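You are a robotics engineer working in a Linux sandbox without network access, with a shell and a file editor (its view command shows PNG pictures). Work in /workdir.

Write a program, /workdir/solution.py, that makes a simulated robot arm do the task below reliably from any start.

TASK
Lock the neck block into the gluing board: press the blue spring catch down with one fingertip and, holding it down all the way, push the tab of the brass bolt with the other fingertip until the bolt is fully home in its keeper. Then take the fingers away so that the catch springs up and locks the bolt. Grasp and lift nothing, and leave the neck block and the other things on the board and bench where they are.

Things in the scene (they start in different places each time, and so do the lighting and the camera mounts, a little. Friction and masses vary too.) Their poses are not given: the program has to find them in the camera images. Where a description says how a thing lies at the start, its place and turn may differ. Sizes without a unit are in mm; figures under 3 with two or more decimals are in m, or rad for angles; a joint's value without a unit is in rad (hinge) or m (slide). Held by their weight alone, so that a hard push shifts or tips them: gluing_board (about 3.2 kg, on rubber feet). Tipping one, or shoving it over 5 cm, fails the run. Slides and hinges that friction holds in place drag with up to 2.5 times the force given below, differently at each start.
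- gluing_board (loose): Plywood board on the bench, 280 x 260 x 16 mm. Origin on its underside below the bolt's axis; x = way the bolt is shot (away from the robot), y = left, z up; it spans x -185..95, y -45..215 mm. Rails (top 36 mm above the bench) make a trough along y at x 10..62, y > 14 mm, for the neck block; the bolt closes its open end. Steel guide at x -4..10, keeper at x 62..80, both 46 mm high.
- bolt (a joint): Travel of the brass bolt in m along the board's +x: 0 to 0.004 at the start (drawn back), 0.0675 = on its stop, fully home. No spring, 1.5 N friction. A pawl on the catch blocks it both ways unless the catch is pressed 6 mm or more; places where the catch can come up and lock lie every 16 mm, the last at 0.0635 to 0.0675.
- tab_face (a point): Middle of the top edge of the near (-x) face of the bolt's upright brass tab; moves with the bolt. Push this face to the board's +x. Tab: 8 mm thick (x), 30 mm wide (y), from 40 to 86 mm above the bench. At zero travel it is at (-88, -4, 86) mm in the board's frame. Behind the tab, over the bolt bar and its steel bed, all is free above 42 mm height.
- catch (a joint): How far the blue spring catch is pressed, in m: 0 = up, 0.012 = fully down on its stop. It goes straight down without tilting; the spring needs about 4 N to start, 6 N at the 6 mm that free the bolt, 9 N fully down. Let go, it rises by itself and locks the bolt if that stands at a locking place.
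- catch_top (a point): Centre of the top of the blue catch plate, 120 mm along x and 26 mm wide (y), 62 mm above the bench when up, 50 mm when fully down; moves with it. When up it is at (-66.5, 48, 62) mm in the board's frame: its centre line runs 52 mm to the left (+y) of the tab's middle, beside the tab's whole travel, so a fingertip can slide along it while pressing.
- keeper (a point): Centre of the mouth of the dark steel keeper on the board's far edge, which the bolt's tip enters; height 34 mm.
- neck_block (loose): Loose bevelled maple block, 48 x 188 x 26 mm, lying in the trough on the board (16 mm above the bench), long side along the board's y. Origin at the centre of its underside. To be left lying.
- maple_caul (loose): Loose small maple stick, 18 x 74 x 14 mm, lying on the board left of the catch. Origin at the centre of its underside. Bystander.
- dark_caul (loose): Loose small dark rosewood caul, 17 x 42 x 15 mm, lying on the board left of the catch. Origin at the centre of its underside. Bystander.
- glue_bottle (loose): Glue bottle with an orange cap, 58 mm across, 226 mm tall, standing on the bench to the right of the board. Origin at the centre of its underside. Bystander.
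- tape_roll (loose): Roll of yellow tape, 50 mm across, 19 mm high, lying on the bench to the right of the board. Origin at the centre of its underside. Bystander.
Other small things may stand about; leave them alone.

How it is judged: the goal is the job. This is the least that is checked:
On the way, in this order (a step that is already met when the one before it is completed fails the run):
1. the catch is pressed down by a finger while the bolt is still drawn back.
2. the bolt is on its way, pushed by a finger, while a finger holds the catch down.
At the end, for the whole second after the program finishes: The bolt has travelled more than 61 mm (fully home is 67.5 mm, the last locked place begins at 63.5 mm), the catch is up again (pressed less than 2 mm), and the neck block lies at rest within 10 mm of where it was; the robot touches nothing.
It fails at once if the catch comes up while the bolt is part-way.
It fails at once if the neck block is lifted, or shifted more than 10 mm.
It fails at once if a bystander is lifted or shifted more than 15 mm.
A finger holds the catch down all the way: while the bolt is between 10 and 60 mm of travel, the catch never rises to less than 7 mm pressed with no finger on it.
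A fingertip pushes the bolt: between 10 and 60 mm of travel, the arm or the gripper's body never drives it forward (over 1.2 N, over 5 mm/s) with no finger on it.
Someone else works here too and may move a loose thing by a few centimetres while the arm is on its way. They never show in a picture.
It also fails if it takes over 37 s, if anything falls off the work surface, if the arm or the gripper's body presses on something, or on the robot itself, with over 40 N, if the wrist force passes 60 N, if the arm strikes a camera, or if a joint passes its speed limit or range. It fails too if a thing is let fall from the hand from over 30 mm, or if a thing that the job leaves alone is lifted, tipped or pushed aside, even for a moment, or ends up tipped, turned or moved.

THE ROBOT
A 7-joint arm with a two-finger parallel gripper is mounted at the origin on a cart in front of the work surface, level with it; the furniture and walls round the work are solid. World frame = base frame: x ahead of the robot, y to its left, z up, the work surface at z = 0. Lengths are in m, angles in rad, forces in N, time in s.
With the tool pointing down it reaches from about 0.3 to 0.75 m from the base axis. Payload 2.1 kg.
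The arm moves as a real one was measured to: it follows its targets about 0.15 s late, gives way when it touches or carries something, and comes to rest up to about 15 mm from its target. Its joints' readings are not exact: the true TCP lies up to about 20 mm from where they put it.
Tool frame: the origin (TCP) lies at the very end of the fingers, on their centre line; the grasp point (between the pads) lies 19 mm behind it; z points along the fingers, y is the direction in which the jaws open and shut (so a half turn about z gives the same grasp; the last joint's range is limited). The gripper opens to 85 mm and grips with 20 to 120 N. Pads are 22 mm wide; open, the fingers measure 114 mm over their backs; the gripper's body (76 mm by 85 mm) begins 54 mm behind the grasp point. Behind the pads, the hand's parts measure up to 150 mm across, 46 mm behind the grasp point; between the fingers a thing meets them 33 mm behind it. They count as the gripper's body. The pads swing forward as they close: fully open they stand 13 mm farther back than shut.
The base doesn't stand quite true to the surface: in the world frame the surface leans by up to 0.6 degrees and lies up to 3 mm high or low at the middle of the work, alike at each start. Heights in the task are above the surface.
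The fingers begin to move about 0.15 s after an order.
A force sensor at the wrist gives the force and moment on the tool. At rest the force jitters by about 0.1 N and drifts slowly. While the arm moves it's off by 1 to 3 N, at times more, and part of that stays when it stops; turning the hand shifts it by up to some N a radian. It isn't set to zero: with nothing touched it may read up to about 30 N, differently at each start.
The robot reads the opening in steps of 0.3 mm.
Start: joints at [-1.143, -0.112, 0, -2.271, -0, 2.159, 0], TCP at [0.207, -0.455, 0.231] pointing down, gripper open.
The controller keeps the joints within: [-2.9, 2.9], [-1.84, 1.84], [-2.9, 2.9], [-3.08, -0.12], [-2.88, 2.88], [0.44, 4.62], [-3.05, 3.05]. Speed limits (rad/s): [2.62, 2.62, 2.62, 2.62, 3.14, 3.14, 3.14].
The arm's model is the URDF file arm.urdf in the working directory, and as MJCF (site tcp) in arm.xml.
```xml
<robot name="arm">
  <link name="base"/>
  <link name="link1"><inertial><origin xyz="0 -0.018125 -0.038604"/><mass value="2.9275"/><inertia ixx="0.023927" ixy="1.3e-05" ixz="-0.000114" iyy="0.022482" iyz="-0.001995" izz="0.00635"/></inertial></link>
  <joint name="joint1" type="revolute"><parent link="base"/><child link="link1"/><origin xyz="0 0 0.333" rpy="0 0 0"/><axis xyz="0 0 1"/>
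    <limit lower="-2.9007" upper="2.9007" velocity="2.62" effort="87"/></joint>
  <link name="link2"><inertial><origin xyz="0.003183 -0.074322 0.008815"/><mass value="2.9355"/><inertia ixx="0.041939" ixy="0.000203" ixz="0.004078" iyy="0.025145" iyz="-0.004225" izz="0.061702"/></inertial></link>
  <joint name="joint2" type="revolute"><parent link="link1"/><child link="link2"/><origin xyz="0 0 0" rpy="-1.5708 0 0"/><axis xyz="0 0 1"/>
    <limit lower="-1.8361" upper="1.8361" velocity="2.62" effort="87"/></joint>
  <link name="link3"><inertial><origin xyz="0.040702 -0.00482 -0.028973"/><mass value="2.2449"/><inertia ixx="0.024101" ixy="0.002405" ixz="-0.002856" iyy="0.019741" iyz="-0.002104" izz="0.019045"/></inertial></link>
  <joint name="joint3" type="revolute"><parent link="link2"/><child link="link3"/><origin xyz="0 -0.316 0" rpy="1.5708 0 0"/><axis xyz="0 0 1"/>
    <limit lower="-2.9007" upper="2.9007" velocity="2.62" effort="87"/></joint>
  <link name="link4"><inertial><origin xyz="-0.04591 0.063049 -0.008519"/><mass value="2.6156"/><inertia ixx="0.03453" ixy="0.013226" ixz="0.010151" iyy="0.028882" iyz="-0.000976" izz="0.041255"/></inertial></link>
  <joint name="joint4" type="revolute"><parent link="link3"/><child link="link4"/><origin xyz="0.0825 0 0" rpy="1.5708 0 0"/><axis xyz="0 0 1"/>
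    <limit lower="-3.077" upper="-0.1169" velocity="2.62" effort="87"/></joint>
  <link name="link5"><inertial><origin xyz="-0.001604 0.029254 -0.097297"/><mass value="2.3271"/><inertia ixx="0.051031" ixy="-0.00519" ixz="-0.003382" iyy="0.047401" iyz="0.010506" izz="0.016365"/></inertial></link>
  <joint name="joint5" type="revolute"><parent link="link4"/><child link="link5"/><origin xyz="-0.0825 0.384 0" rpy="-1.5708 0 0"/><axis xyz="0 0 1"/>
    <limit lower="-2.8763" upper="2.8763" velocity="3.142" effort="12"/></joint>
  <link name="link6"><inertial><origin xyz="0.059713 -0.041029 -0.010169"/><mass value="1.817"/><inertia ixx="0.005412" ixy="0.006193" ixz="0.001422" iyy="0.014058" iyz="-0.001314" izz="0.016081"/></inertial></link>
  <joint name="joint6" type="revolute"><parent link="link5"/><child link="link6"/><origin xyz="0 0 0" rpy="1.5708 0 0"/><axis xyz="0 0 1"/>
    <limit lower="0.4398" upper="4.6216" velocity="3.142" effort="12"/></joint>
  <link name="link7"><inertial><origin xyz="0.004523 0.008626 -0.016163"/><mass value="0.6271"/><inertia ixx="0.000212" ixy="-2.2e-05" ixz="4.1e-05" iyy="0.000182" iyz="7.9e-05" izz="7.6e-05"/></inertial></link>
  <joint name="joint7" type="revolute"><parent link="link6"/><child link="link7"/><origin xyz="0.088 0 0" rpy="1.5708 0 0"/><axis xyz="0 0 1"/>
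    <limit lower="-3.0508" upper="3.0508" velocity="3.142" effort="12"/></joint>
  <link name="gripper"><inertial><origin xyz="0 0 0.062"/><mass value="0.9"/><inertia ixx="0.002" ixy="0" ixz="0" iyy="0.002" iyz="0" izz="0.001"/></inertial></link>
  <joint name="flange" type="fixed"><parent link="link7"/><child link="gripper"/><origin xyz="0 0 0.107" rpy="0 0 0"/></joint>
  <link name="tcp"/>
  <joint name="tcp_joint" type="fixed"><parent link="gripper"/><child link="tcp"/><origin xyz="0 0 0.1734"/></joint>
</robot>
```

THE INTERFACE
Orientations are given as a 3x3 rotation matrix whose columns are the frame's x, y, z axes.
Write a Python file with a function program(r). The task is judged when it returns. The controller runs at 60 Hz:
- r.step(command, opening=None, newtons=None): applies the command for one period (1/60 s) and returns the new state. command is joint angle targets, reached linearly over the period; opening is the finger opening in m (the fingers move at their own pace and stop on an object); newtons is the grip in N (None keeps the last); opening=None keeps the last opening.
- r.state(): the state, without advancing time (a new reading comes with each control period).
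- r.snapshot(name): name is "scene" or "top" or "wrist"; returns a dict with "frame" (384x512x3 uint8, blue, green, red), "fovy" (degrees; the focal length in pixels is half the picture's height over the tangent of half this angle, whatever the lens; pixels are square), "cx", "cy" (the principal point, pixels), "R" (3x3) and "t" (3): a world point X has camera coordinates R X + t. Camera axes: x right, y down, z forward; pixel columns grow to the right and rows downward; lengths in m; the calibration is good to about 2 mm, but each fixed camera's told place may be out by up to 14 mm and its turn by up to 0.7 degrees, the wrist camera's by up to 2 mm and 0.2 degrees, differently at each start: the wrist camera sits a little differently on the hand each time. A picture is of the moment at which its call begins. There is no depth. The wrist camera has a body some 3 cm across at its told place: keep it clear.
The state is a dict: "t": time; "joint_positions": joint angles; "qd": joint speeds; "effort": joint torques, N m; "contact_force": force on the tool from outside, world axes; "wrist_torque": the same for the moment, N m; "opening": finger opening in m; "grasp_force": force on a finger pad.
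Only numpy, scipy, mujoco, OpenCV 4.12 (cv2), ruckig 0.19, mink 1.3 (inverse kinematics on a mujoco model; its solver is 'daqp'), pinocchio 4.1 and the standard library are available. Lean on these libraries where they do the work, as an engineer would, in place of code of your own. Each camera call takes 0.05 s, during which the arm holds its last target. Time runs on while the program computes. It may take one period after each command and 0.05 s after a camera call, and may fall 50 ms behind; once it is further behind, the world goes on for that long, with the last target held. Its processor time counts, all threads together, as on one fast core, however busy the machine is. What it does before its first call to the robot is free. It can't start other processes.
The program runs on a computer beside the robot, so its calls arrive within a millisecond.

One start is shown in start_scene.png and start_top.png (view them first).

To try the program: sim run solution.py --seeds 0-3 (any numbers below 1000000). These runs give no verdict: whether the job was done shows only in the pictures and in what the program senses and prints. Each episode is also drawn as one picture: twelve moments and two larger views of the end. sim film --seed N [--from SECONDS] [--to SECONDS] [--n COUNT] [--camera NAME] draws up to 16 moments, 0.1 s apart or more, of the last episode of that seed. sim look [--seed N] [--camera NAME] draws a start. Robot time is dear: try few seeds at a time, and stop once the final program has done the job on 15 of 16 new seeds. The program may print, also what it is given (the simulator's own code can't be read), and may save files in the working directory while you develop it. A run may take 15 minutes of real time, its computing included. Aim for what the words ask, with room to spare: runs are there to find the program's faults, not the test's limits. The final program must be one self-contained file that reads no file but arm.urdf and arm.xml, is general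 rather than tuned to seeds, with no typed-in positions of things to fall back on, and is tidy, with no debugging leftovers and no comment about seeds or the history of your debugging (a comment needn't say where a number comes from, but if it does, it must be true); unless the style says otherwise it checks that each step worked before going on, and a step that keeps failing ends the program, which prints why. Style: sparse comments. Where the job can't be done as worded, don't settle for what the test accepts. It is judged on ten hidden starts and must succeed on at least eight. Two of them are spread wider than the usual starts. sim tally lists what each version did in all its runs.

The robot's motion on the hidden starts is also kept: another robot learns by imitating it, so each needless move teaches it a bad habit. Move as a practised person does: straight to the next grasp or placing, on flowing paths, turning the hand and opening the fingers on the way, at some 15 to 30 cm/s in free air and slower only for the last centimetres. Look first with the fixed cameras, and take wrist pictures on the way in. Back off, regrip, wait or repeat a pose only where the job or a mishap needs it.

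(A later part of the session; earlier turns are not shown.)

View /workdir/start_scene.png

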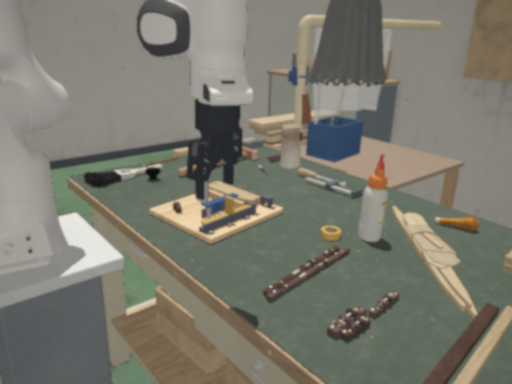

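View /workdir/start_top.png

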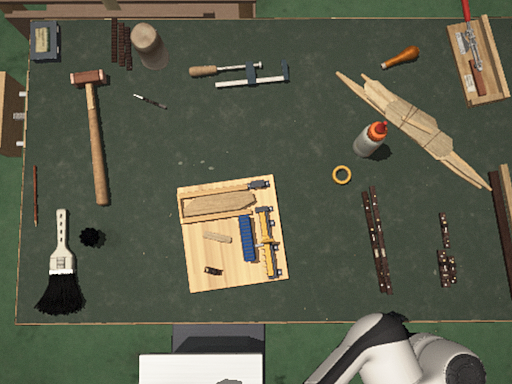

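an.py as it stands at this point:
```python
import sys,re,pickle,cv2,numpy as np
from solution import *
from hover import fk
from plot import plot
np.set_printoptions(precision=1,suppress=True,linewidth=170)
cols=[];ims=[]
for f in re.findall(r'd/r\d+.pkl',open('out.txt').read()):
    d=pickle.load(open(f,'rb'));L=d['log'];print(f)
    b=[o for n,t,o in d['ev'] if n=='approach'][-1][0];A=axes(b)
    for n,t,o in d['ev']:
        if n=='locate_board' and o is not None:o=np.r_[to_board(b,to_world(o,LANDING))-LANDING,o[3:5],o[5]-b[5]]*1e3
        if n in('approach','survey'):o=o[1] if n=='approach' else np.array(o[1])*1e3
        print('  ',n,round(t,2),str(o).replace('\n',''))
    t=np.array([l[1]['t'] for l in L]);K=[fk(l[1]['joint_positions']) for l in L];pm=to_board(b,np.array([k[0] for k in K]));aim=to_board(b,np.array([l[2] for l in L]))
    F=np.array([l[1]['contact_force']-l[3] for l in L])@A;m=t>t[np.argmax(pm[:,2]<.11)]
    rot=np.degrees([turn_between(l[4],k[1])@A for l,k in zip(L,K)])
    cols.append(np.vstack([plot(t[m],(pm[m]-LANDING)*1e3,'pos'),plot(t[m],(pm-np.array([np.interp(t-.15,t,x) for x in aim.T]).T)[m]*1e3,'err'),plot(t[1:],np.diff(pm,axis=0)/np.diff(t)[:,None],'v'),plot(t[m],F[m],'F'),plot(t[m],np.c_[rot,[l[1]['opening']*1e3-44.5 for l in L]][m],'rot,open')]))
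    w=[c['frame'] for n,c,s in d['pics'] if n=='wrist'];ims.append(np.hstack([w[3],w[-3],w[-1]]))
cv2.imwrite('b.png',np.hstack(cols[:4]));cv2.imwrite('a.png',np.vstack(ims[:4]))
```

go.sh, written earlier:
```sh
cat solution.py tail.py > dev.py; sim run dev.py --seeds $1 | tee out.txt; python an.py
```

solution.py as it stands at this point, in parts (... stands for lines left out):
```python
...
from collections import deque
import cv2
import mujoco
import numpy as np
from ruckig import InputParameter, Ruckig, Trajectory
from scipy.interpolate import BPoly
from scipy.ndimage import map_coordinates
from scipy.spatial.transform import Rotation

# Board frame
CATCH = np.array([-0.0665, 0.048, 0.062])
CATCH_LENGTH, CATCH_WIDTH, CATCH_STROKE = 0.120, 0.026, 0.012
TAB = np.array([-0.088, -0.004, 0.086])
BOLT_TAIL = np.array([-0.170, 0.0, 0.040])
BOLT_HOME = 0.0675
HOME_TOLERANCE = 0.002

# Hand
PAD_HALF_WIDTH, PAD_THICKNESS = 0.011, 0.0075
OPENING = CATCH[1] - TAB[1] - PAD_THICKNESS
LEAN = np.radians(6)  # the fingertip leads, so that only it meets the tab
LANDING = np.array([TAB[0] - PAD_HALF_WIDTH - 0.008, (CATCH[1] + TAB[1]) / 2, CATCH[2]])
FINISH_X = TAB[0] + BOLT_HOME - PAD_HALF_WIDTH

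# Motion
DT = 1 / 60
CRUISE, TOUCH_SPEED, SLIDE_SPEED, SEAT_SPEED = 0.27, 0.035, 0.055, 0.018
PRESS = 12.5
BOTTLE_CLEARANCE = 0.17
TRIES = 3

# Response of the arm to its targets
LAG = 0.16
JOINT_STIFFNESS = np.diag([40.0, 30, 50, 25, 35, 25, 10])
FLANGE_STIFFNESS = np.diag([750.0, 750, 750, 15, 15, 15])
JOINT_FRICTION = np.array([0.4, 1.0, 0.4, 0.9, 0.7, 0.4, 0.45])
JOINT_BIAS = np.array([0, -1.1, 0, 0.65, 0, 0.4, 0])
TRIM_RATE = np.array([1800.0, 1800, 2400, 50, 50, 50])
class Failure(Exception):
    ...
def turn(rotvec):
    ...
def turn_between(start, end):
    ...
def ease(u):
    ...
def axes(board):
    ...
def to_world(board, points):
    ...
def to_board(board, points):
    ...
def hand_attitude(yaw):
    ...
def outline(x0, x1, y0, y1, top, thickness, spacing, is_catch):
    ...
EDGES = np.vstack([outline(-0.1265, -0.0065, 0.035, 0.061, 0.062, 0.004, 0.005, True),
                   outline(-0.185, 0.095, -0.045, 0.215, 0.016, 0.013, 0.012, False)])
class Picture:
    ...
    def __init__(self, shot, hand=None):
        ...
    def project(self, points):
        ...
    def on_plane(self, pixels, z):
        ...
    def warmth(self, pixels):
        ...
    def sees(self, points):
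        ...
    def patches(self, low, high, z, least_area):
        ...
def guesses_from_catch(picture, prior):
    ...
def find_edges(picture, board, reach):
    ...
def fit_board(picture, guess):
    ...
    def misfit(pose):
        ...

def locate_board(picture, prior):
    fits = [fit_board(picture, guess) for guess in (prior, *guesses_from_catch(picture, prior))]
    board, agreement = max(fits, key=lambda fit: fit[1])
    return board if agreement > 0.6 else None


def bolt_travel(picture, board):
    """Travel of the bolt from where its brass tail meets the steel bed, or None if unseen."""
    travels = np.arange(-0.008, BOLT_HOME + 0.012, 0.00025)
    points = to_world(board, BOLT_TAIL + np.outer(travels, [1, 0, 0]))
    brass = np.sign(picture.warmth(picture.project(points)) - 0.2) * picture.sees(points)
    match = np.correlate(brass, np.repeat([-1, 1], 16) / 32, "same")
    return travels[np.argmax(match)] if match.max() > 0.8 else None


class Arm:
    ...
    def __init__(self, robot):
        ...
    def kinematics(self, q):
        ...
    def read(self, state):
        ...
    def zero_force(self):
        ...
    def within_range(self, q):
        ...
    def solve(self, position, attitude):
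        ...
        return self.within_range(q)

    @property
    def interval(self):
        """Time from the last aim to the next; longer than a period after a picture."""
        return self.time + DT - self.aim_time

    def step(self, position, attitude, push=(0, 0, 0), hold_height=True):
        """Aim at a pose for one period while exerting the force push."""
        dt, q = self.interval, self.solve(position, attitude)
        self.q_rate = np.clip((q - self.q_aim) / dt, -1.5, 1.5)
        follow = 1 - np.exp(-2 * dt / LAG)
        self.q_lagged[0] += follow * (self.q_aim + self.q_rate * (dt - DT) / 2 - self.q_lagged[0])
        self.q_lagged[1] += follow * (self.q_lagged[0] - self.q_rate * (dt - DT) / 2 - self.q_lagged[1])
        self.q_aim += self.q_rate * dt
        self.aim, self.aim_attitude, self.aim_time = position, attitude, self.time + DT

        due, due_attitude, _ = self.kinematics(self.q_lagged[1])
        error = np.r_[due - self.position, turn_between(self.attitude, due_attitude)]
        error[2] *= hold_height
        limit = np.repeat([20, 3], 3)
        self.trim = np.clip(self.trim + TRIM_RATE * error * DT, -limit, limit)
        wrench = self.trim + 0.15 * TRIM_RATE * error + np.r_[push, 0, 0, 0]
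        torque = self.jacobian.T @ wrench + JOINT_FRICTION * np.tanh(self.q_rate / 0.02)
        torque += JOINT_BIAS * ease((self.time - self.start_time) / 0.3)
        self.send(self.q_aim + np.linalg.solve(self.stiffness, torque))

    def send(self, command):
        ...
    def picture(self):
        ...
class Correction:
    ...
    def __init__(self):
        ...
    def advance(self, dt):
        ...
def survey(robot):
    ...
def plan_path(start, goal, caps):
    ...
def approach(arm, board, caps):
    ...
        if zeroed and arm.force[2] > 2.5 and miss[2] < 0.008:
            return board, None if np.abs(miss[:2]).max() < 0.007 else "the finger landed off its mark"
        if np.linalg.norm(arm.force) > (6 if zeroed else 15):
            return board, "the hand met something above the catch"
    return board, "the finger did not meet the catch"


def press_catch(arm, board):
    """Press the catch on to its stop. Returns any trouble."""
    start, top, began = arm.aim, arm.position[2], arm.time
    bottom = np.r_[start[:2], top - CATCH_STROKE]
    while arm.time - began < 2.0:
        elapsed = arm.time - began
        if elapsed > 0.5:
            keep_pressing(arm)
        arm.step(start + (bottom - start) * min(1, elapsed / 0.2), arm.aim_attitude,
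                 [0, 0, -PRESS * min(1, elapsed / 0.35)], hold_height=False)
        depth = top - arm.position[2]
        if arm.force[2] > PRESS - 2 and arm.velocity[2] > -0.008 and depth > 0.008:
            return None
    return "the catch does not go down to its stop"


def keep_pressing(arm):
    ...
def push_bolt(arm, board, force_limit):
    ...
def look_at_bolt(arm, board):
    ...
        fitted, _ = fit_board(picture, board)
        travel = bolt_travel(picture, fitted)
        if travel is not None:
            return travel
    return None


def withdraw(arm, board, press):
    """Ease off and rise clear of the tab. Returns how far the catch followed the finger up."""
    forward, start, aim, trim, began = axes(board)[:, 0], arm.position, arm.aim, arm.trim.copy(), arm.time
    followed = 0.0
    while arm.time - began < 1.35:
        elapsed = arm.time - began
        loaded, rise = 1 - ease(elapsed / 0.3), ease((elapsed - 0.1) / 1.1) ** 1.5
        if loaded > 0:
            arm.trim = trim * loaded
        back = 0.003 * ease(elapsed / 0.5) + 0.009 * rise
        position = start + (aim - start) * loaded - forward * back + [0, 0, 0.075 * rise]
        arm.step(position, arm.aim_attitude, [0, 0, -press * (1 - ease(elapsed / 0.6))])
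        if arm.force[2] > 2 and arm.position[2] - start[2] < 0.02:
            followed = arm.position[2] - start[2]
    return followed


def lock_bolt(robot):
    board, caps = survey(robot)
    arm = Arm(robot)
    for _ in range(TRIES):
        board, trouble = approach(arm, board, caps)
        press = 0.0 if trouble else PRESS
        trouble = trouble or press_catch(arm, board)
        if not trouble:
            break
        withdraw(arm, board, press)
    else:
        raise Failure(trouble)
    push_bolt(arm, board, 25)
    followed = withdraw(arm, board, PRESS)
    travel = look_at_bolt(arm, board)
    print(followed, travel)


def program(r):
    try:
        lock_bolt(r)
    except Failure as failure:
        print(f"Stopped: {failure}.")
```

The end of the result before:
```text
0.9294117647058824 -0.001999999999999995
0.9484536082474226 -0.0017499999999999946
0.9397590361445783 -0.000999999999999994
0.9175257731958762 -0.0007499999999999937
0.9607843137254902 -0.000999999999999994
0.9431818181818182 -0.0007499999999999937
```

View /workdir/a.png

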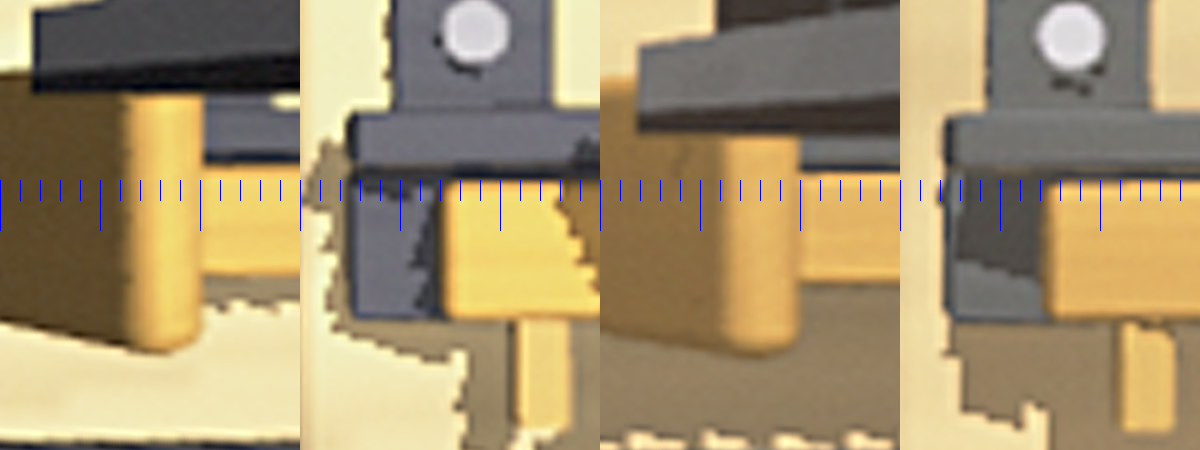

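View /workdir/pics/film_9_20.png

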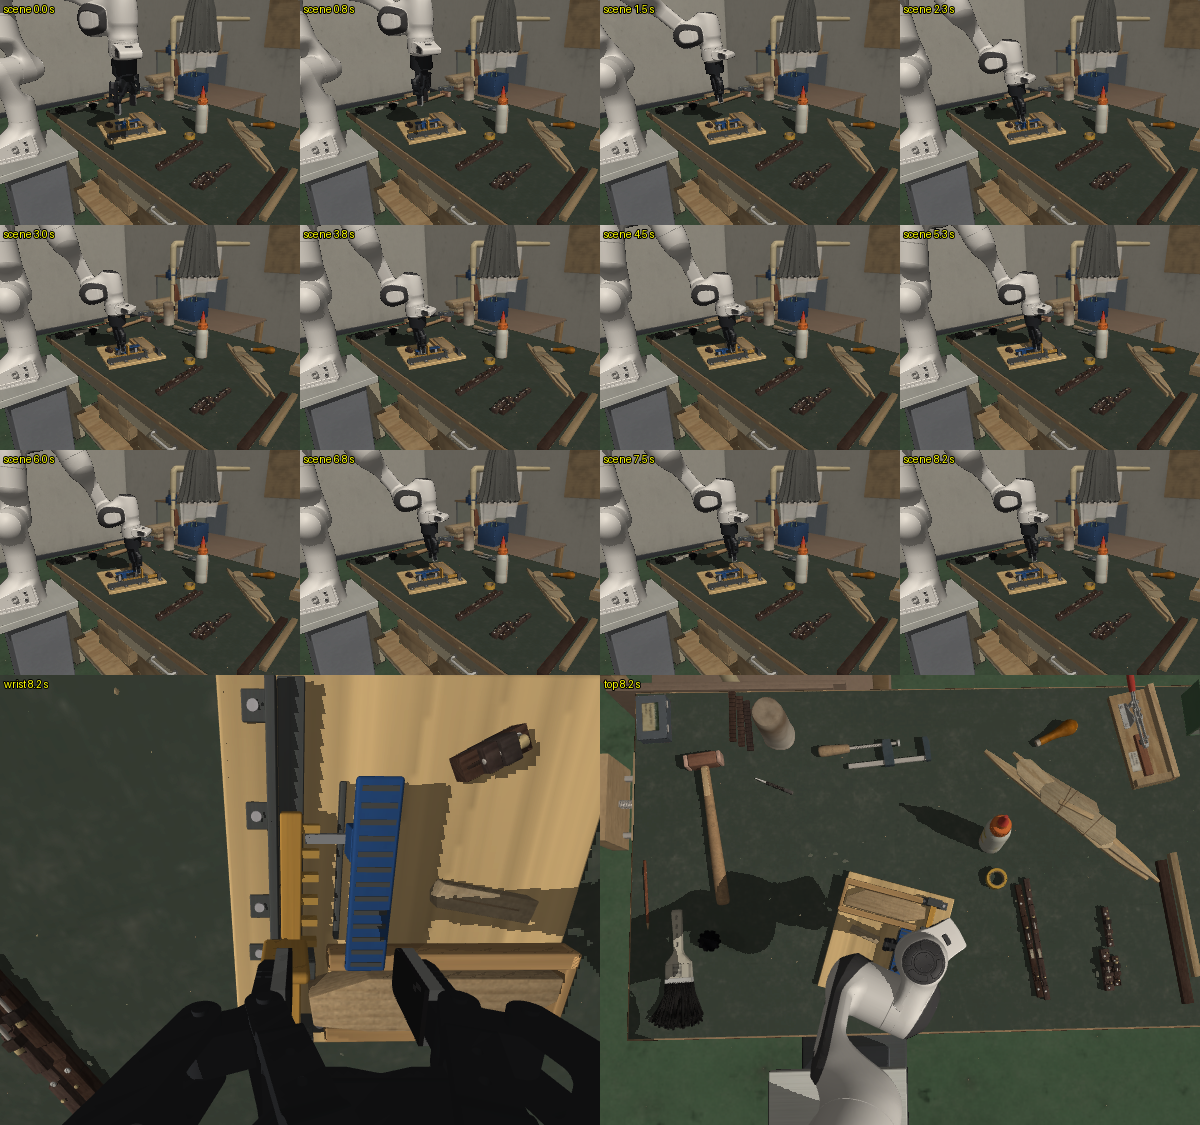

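```bash
cd /workdir; cat > ed.py <<'E'
s=open('solution.py').read()
def between(a,b,new):
    global s
    i=s.index(a);j=s.index(b,i);s=s[:i]+new+s[j:]
def rep(a,b):
    global s
    assert s.count(a)==1,a;s=s.replace(a,b)
def save(): open('solution.py','w').write(s)
E
python - <<'E'
from ed import *
rep("[-0.170, 0.0, 0.040]","[-0.172, 0.0, 0.040]")
rep("CATCH_LENGTH, CATCH_WIDTH, CATCH_STROKE = 0.120, 0.026, 0.012\n","CATCH_LENGTH, CATCH_WIDTH, CATCH_STROKE = 0.120, 0.026, 0.012\nSPRING_UP, SPRING_DOWN = 4.0, 9.0\n")
rep("PRESS = 12.5\n","")
rep("PAD_HALF_WIDTH, PAD_THICKNESS = 0.011, 0.0075","PAD_HALF_WIDTH, PAD_THICKNESS, PAD_SETBACK = 0.011, 0.0075, 0.003")
rep("/ 2, CATCH[2]])\nFINISH","/ 2, CATCH[2] - PAD_SETBACK])\nFINISH")
rep("0.27, 0.035, 0.055, 0.018","0.27, 0.035, 0.05, 0.02")
between("def bolt_travel","class Arm",'''def bolt_travel(picture, board, pressed):
    """Travel of the bolt from its brass tail, measured against the catch's near end; None if unseen."""

    def edge_shift(point, shifts, threshold):
        points = to_world(board, point + np.outer(shifts, [1, 0, 0]))
        coloured = np.sign(picture.warmth(picture.project(points)) / threshold - 1) * picture.sees(points)
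        match = np.correlate(coloured, np.repeat([-1, 1], 15) / 30, "same")
        return shifts[np.argmax(match - 2 * shifts)] if match.max() > 0.8 else None

    end = edge_shift(CATCH - [CATCH_LENGTH / 2, 0, pressed], np.arange(-0.008, 0.008, 0.0002), -0.17)
    tail = edge_shift(BOLT_TAIL, np.arange(-0.008, BOLT_HOME + 0.012, 0.0002), 0.2)
    return None if end is None or tail is None else tail - end


''')
rep("push=(0, 0, 0), hold_height=True):\n        \"\"\"Aim at a pose for one period while exerting the force push.","press=0.0):\n        \"\"\"Aim at a pose for one period while bearing down with the force press.")
rep("        error[2] *= hold_height\n","")
rep("+ np.r_[push, 0, 0, 0]","- [0, 0, press, 0, 0, 0]")
between("def press_catch","def withdraw",'''def press_catch(arm):
    """Press the catch on to its stop. Returns any trouble."""
    top, began = arm.position[2], arm.time
    while arm.time - began < 2.0 and arm.force[2] < 25:
        aimed = top - arm.aim[2]
        speed = np.clip(12 * (CATCH_STROKE - aimed), 0.005, TOUCH_SPEED)
        spring = np.interp(aimed, [0, CATCH_STROKE], [SPRING_UP, SPRING_DOWN])
        arm.step(arm.aim - [0, 0, speed * DT], arm.aim_attitude, spring * ease((arm.time - began) / 0.1))
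        if top - arm.position[2] > 0.008 and arm.force[2] > SPRING_DOWN + 1:
            return None
    return "the catch does not go down to its stop"


def push_bolt(arm, board, seating_force):
    """Slide along the pressed catch until the bolt will go no farther."""
    forward, began, speed, drag = axes(board)[:, 0], arm.time, 0.0, SPRING_DOWN
    aim = to_board(board, arm.aim)
    level = aim[2] = to_board(board, arm.position)[2] + 0.0005
    friction = max(0, 0.8 * SPRING_DOWN + arm.force @ forward)
    while aim[0] < FINISH_X + 0.03:
        wanted = np.clip(SEAT_SPEED + 3 * (FINISH_X - aim[0]), SEAT_SPEED, SLIDE_SPEED)
        speed = min(wanted, speed + 0.2 * DT)
        # Bearing hard on the catch's stop would make the fingertip chatter.
        relief = 0.001 * (arm.force[2] - np.clip(arm.force[2], SPRING_DOWN - 1, SPRING_DOWN + 1))
        aim += np.array([speed, 3 * (LANDING[1] - aim[1]), relief]) * DT
        aim[2] = np.clip(aim[2], level - 0.002, level + 0.0015)
        if arm.time - began < 0.2:
            arm.trim[:3] += forward * friction * DT / 0.2
        arm.step(to_world(board, aim), arm.aim_attitude, SPRING_DOWN)
        resistance, pace = -arm.force @ forward, arm.velocity @ forward
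        near_home = to_board(board, arm.position)[0] > FINISH_X - 0.006
        if not near_home and pace > 0.01:
            drag += 0.1 * (resistance - drag)
        if resistance > PUSH_LIMIT or (near_home and pace < 0.005 and resistance > drag + seating_force):
            return


def is_short(travel):
    return travel is not None and travel < BOLT_HOME - HOME_TOLERANCE


''')
rep("BOTTLE_CLEARANCE =","PUSH_LIMIT = 26.0\nBOTTLE_CLEARANCE =")
rep("[0, 0, -press * (1 - ease(elapsed / 0.6))]","press * (1 - ease((elapsed - 0.15) / 0.45))")
between("        press = 0.0 if trouble","def program",'''        press = 0.0 if trouble else SPRING_DOWN
        trouble = trouble or press_catch(arm)
        if not trouble:
            break
        withdraw(arm, board, press)
    else:
        raise Failure(trouble)

    for attempt in range(TRIES):
        push_bolt(arm, board, seating_force=4 + 5 * attempt)
        if not is_short(bolt_travel(arm.picture(), board, CATCH_STROKE)):
            break
    followed = withdraw(arm, board, SPRING_DOWN)

    travel = bolt_travel(arm.picture(), board, 0.0)
    if travel is None:
        raise Failure("the bolt cannot be seen, so it is not known to be home")
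    if is_short(travel):
        raise Failure(f"the bolt sticks at {travel * 1000:.1f} mm")
    if followed < 0.008:
        raise Failure("the catch did not spring up")
    print(f"Locked: the bolt stands at {travel * 1000:.1f} mm and the catch rose {followed * 1000:.1f} mm.")


''')
save()
E
sed -i 's/w\[3\],w\[-3\]/w[3],w[-3]/' an.py; sh go.sh 20-22
```

View /workdir/b.png

View /workdir/a.png

```text
seed 20: ran (8.13 s)
  peaks (forces smoothed over 0.04 s; joint_speed as a share of its limit): {'wrist_N': 24.86, 'joint_speed': 0.25}
  printed:
    Locked: the bolt stands at 66.4 mm and the catch rose 11.9 mm.
    d/r1582179.pkl
seed 21: ran (8.9 s)
  peaks (forces smoothed over 0.04 s; joint_speed as a share of its limit): {'wrist_N': 22.19, 'joint_speed': 0.24}
  printed:
    Locked: the bolt stands at 67.0 mm and the catch rose 12.0 mm.
    d/r1512254.pkl
seed 22: ran (8.4 s)
  peaks (forces smoothed over 0.04 s; joint_speed as a share of its limit): {'wrist_N': 22.14, 'joint_speed': 0.23}
  printed:
    Locked: the bolt stands at 66.0 mm and the catch rose 11.9 mm.
    d/r1428816.pkl
seed 20 drawn, picture: /workdir/pics/film_12_20.png
seed 21 drawn, picture: /workdir/pics/film_12_21.png
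seed 22 drawn, picture: /workdir/pics/film_12_22.png
3 run
d/r1582179.pkl
   locate_board 0 [-9.9 -6.8 -8.6  0.   0.  -4. ]
   survey 0 [[ 676.6 -380.5] [ 888.8 -535.2] [ 988.3 -678.1]]
   locate_board 1.13 [-3.7 -8.9  0.7 -2.2 -1.  -1.1]
   locate_board 1.37 [-1.8 -7.   1.5 -4.3 -1.6 -5.1]
   locate_board 1.6 [-0.2 -3.1  0.8 -5.3 -2.3 -1.9]
   locate_board 1.88 [ 0.  -0.  -0.  -6.9 -3.1  0. ]
   approach 2.75 None
   press_catch 3.1 None
   push_bolt 5.18 None
   bolt_travel 5.25 0.06639999999999989
   withdraw 6.62 0.01188608942308822
   bolt_travel 6.68 0.06639999999999989
d/r1512254.pkl
   locate_board 0 [ -3.   21.2  -7.6   0.   -0.  -10. ]
   survey 0 [[ 712.3 -404.5] [1023.6 -658.2] [ 902.8 -513.1]]
   locate_board 1.98 [ 0.  -4.6  2.  -1.  -0.2 -4.8]
   locate_board 2.22 [ 0.9 -3.   1.2 -2.2 -0.3 -5.4]
   locate_board 2.45 [ 0.7 -1.4  3.   0.4 -4.  -1.8]
   locate_board 2.73 [ 0.  -0.  -0.  -0.8 -4.5  0. ]
   approach 3.57 None
   press_catch 3.88 None
   push_bolt 5.97 None
   bolt_travel 6.03 0.06699999999999988
   withdraw 7.38 0.012002961936510154
   bolt_travel 7.45 0.06699999999999988
d/r1428816.pkl
   locate_board 0 [-11.3   7.5  -7.4   0.   -0.  -13. ]
   survey 0 [[ 658.8 -390.3] [ 875.6 -512.1] [1000.2 -670.8]]
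   locate_board 1.5 [-4.2 -5.9  0.4 -0.8  0.  -3.3]
   locate_board 1.73 [-1.9 -4.6  0.4 -1.6 -0.3 -3.8]
   locate_board 1.97 [-0.4 -2.2 -0.2 -4.8 -1.2 -0.5]
   locate_board 2.25 [ 0.  -0.   0.  -6.2 -2.9  0. ]
   approach 3.07 None
   press_catch 3.4 None
   push_bolt 5.47 None
   bolt_travel 5.53 0.06659999999999988
   withdraw 6.88 0.01185056839673293
   bolt_travel 6.95 0.06599999999999989
```

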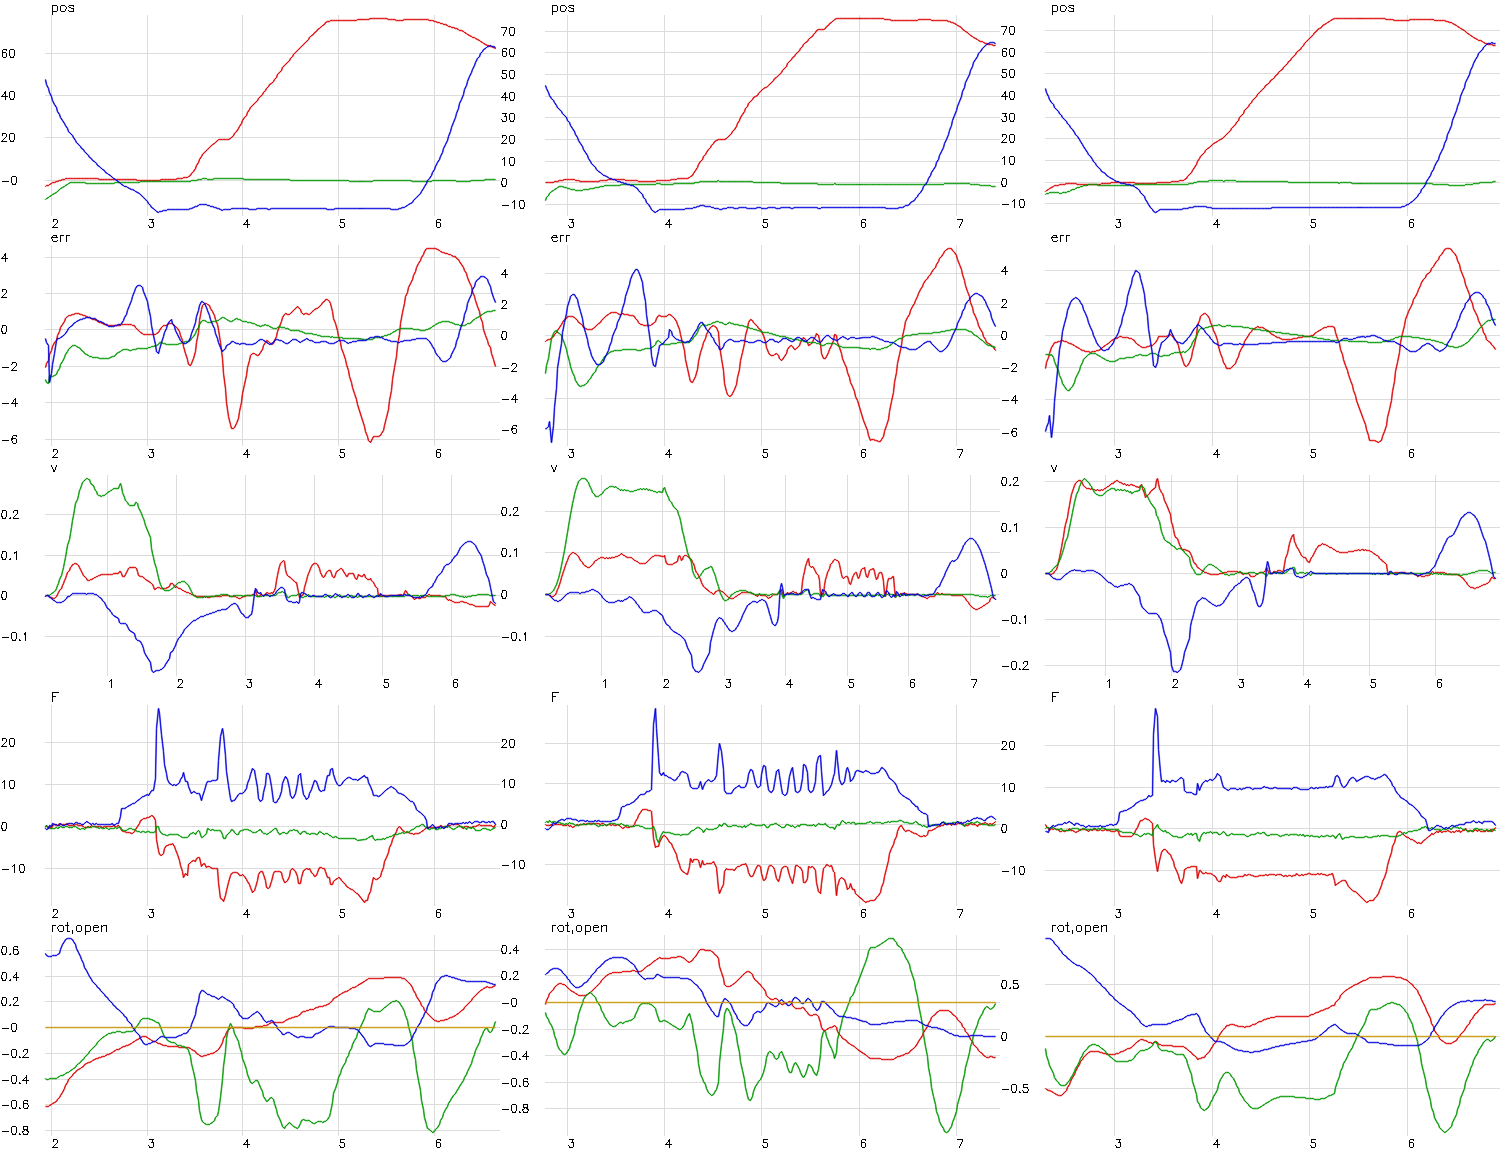

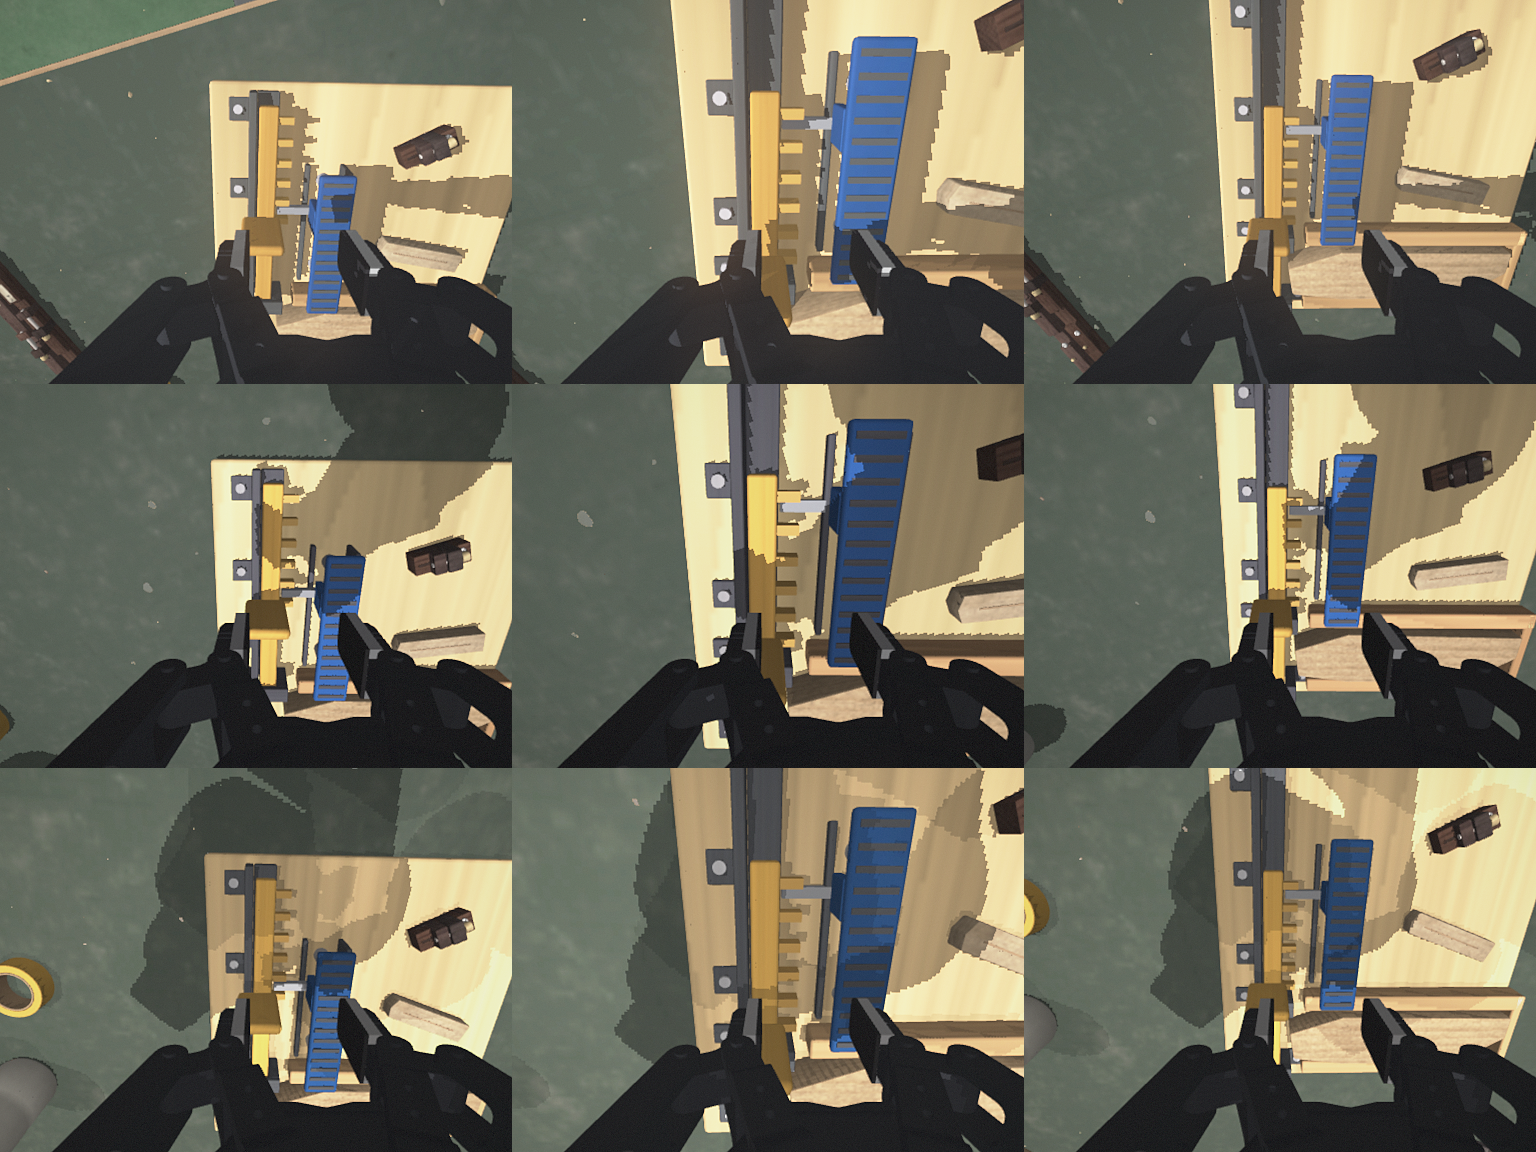

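```bash
cd /workdir; python - <<'E'
from ed import *
rep("[-0.172, 0.0, 0.040]","[-0.173, 0.0, 0.040]")
between("    top, began = arm.position[2]",'    return "the catch does not go','''    top, began = arm.position[2], arm.time
    while arm.time - began < 2.0 and arm.force[2] < 25:
        depth, aimed = top - arm.position[2], top - arm.aim[2]
        speed = np.clip(8 * (CATCH_STROKE - 0.002 - aimed), 0.008, TOUCH_SPEED)
        spring = np.interp(depth, [0, CATCH_STROKE], [SPRING_UP, SPRING_DOWN])
        arm.step(arm.aim - [0, 0, speed * DT], arm.aim_attitude, spring * HOLD / SPRING_DOWN)
        if depth > 0.008 and arm.force[2] > SPRING_DOWN + 0.5 and arm.velocity[2] > -0.008:
            return None
''')
rep("PUSH_LIMIT = 26.0","HOLD, PUSH_LIMIT = 8.0, 26.0")
rep("[2] + 0.0005","[2] + 0.0012")
rep("0.8 * SPRING_DOWN + arm","0.65 * HOLD + arm")
rep("SPRING_DOWN - 1, SPRING_DOWN + 1","HOLD - 1, HOLD + 2")
rep("level + 0.0015","level + 0.001")
rep("arm.aim_attitude, SPRING_DOWN)","arm.aim_attitude, HOLD)")
rep("0.0, SPRING_DOWN\n","0.0, HOLD\n")
rep("else SPRING_DOWN","else HOLD")
rep("board, SPRING_DOWN)","board, HOLD)")
save()
E
sh go.sh 20-21; mv b.png b1.png; cp out.txt o1.txt; sh go.sh 10,14 ; cat o1.txt >> out.txt; python an.py >/dev/null
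```

View /workdir/b.png

```text
seed 20: ran (8.48 s)
  peaks (forces smoothed over 0.04 s; joint_speed as a share of its limit): {'wrist_N': 20.15, 'joint_speed': 0.25}
  printed:
    Locked: the bolt stands at 67.2 mm and the catch rose 9.8 mm.
    d/r1582179.pkl
seed 21: ran (9.38 s)
  peaks (forces smoothed over 0.04 s; joint_speed as a share of its limit): {'wrist_N': 19.1, 'joint_speed': 0.24}
  printed:
    Locked: the bolt stands at 67.8 mm and the catch rose 11.5 mm.
    d/r1512254.pkl
seed 20 drawn, picture: /workdir/pics/film_14_20.png
seed 21 drawn, picture: /workdir/pics/film_14_21.png
2 run
d/r1582179.pkl
   locate_board 0 [-9.9 -6.8 -8.6  0.   0.  -4. ]
   survey 0 [[ 676.6 -380.5] [ 888.8 -535.2] [ 988.3 -678.1]]
   locate_board 1.13 [-3.7 -8.9  0.7 -2.2 -1.  -1.1]
   locate_board 1.37 [-1.8 -7.   1.5 -4.3 -1.6 -5.1]
   locate_board 1.6 [-0.2 -3.1  0.8 -5.3 -2.3 -1.9]
   locate_board 1.88 [ 0.  -0.  -0.  -6.9 -3.1  0. ]
   approach 2.75 None
   press_catch 3.47 None
   push_bolt 5.55 None
   bolt_travel 5.62 0.06759999999999988
   withdraw 6.97 0.009842735013012499
   bolt_travel 7.03 0.0671999999999999
d/r1512254.pkl
   locate_board 0 [ -3.   21.2  -7.6   0.   -0.  -10. ]
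   survey 0 [[ 712.3 -404.5] [1023.6 -658.2] [ 902.8 -513.1]]
   locate_board 1.98 [ 0.  -4.6  2.  -1.  -0.2 -4.8]
   locate_board 2.22 [ 0.9 -3.   1.2 -2.2 -0.3 -5.4]
   locate_board 2.45 [ 0.7 -1.4  3.   0.4 -4.  -1.8]
   locate_board 2.73 [ 0.  -0.  -0.  -0.8 -4.5  0. ]
   approach 3.57 None
   press_catch 4.38 None
   push_bolt 6.43 None
   bolt_travel 6.5 0.06799999999999987
   withdraw 7.87 0.01154095588986015
   bolt_travel 7.93 0.06779999999999987
seed 10: ran (8.52 s)
  peaks (forces smoothed over 0.04 s; joint_speed as a share of its limit): {'wrist_N': 22.78, 'joint_speed': 0.35}
  printed:
    Locked: the bolt stands at 67.4 mm and the catch rose 10.0 mm.
    d/r1381444.pkl
seed 14: ran (9.15 s)
  peaks (forces smoothed over 0.04 s; joint_speed as a share of its limit): {'wrist_N': 22.05, 'joint_speed': 0.29}
  printed:
    Stopped: the catch did not spring up.
    d/r1144149.pkl
seed 10 drawn, picture: /workdir/pics/film_16_10.png
seed 14 drawn, picture: /workdir/pics/film_16_14.png
2 run
d/r1381444.pkl
   locate_board 0 [-16.8   9.5  -6.1   0.   -0.   -8.3]
   survey 0 [[ 446.2 -334.3] [ 879.  -508.8] [ 976.1 -655.6]]
   locate_board 1.5 None
   locate_board 1.73 None
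   locate_board 1.95 [ 0.6 -1.2  2.3 -0.9 -0.6 -2.1]
   locate_board 2.37 [-0.  -0.   0.  -2.9 -0.9  0. ]
   approach 3.28 None
   press_catch 3.68 None
   push_bolt 5.57 None
   bolt_travel 5.63 0.06599999999999988
   withdraw 7.0 0.010021727408135228
   bolt_travel 7.07 0.0673999999999999
d/r1144149.pkl
   locate_board 0 [ 2.  25.  -7.5  0.   0.   2.3]
   survey 0 [[ 714.6 -329.2] [ 877.5 -491.9] [ 987.5 -645.2]]
   locate_board 1.7 None
   locate_board 1.93 [-2.3 -2.7 -1.4 -2.8 -0.6  1.9]
   locate_board 2.17 None
   locate_board 2.45 [ 0.  -0.  -0.  -5.7 -3.   0. ]
   approach 3.28 None
   press_catch 4.03 None
   push_bolt 6.2 None
   bolt_travel 6.27 0.06739999999999989
   withdraw 7.63 0.006901508549943813
   bolt_travel 7.7 0.06699999999999989
```

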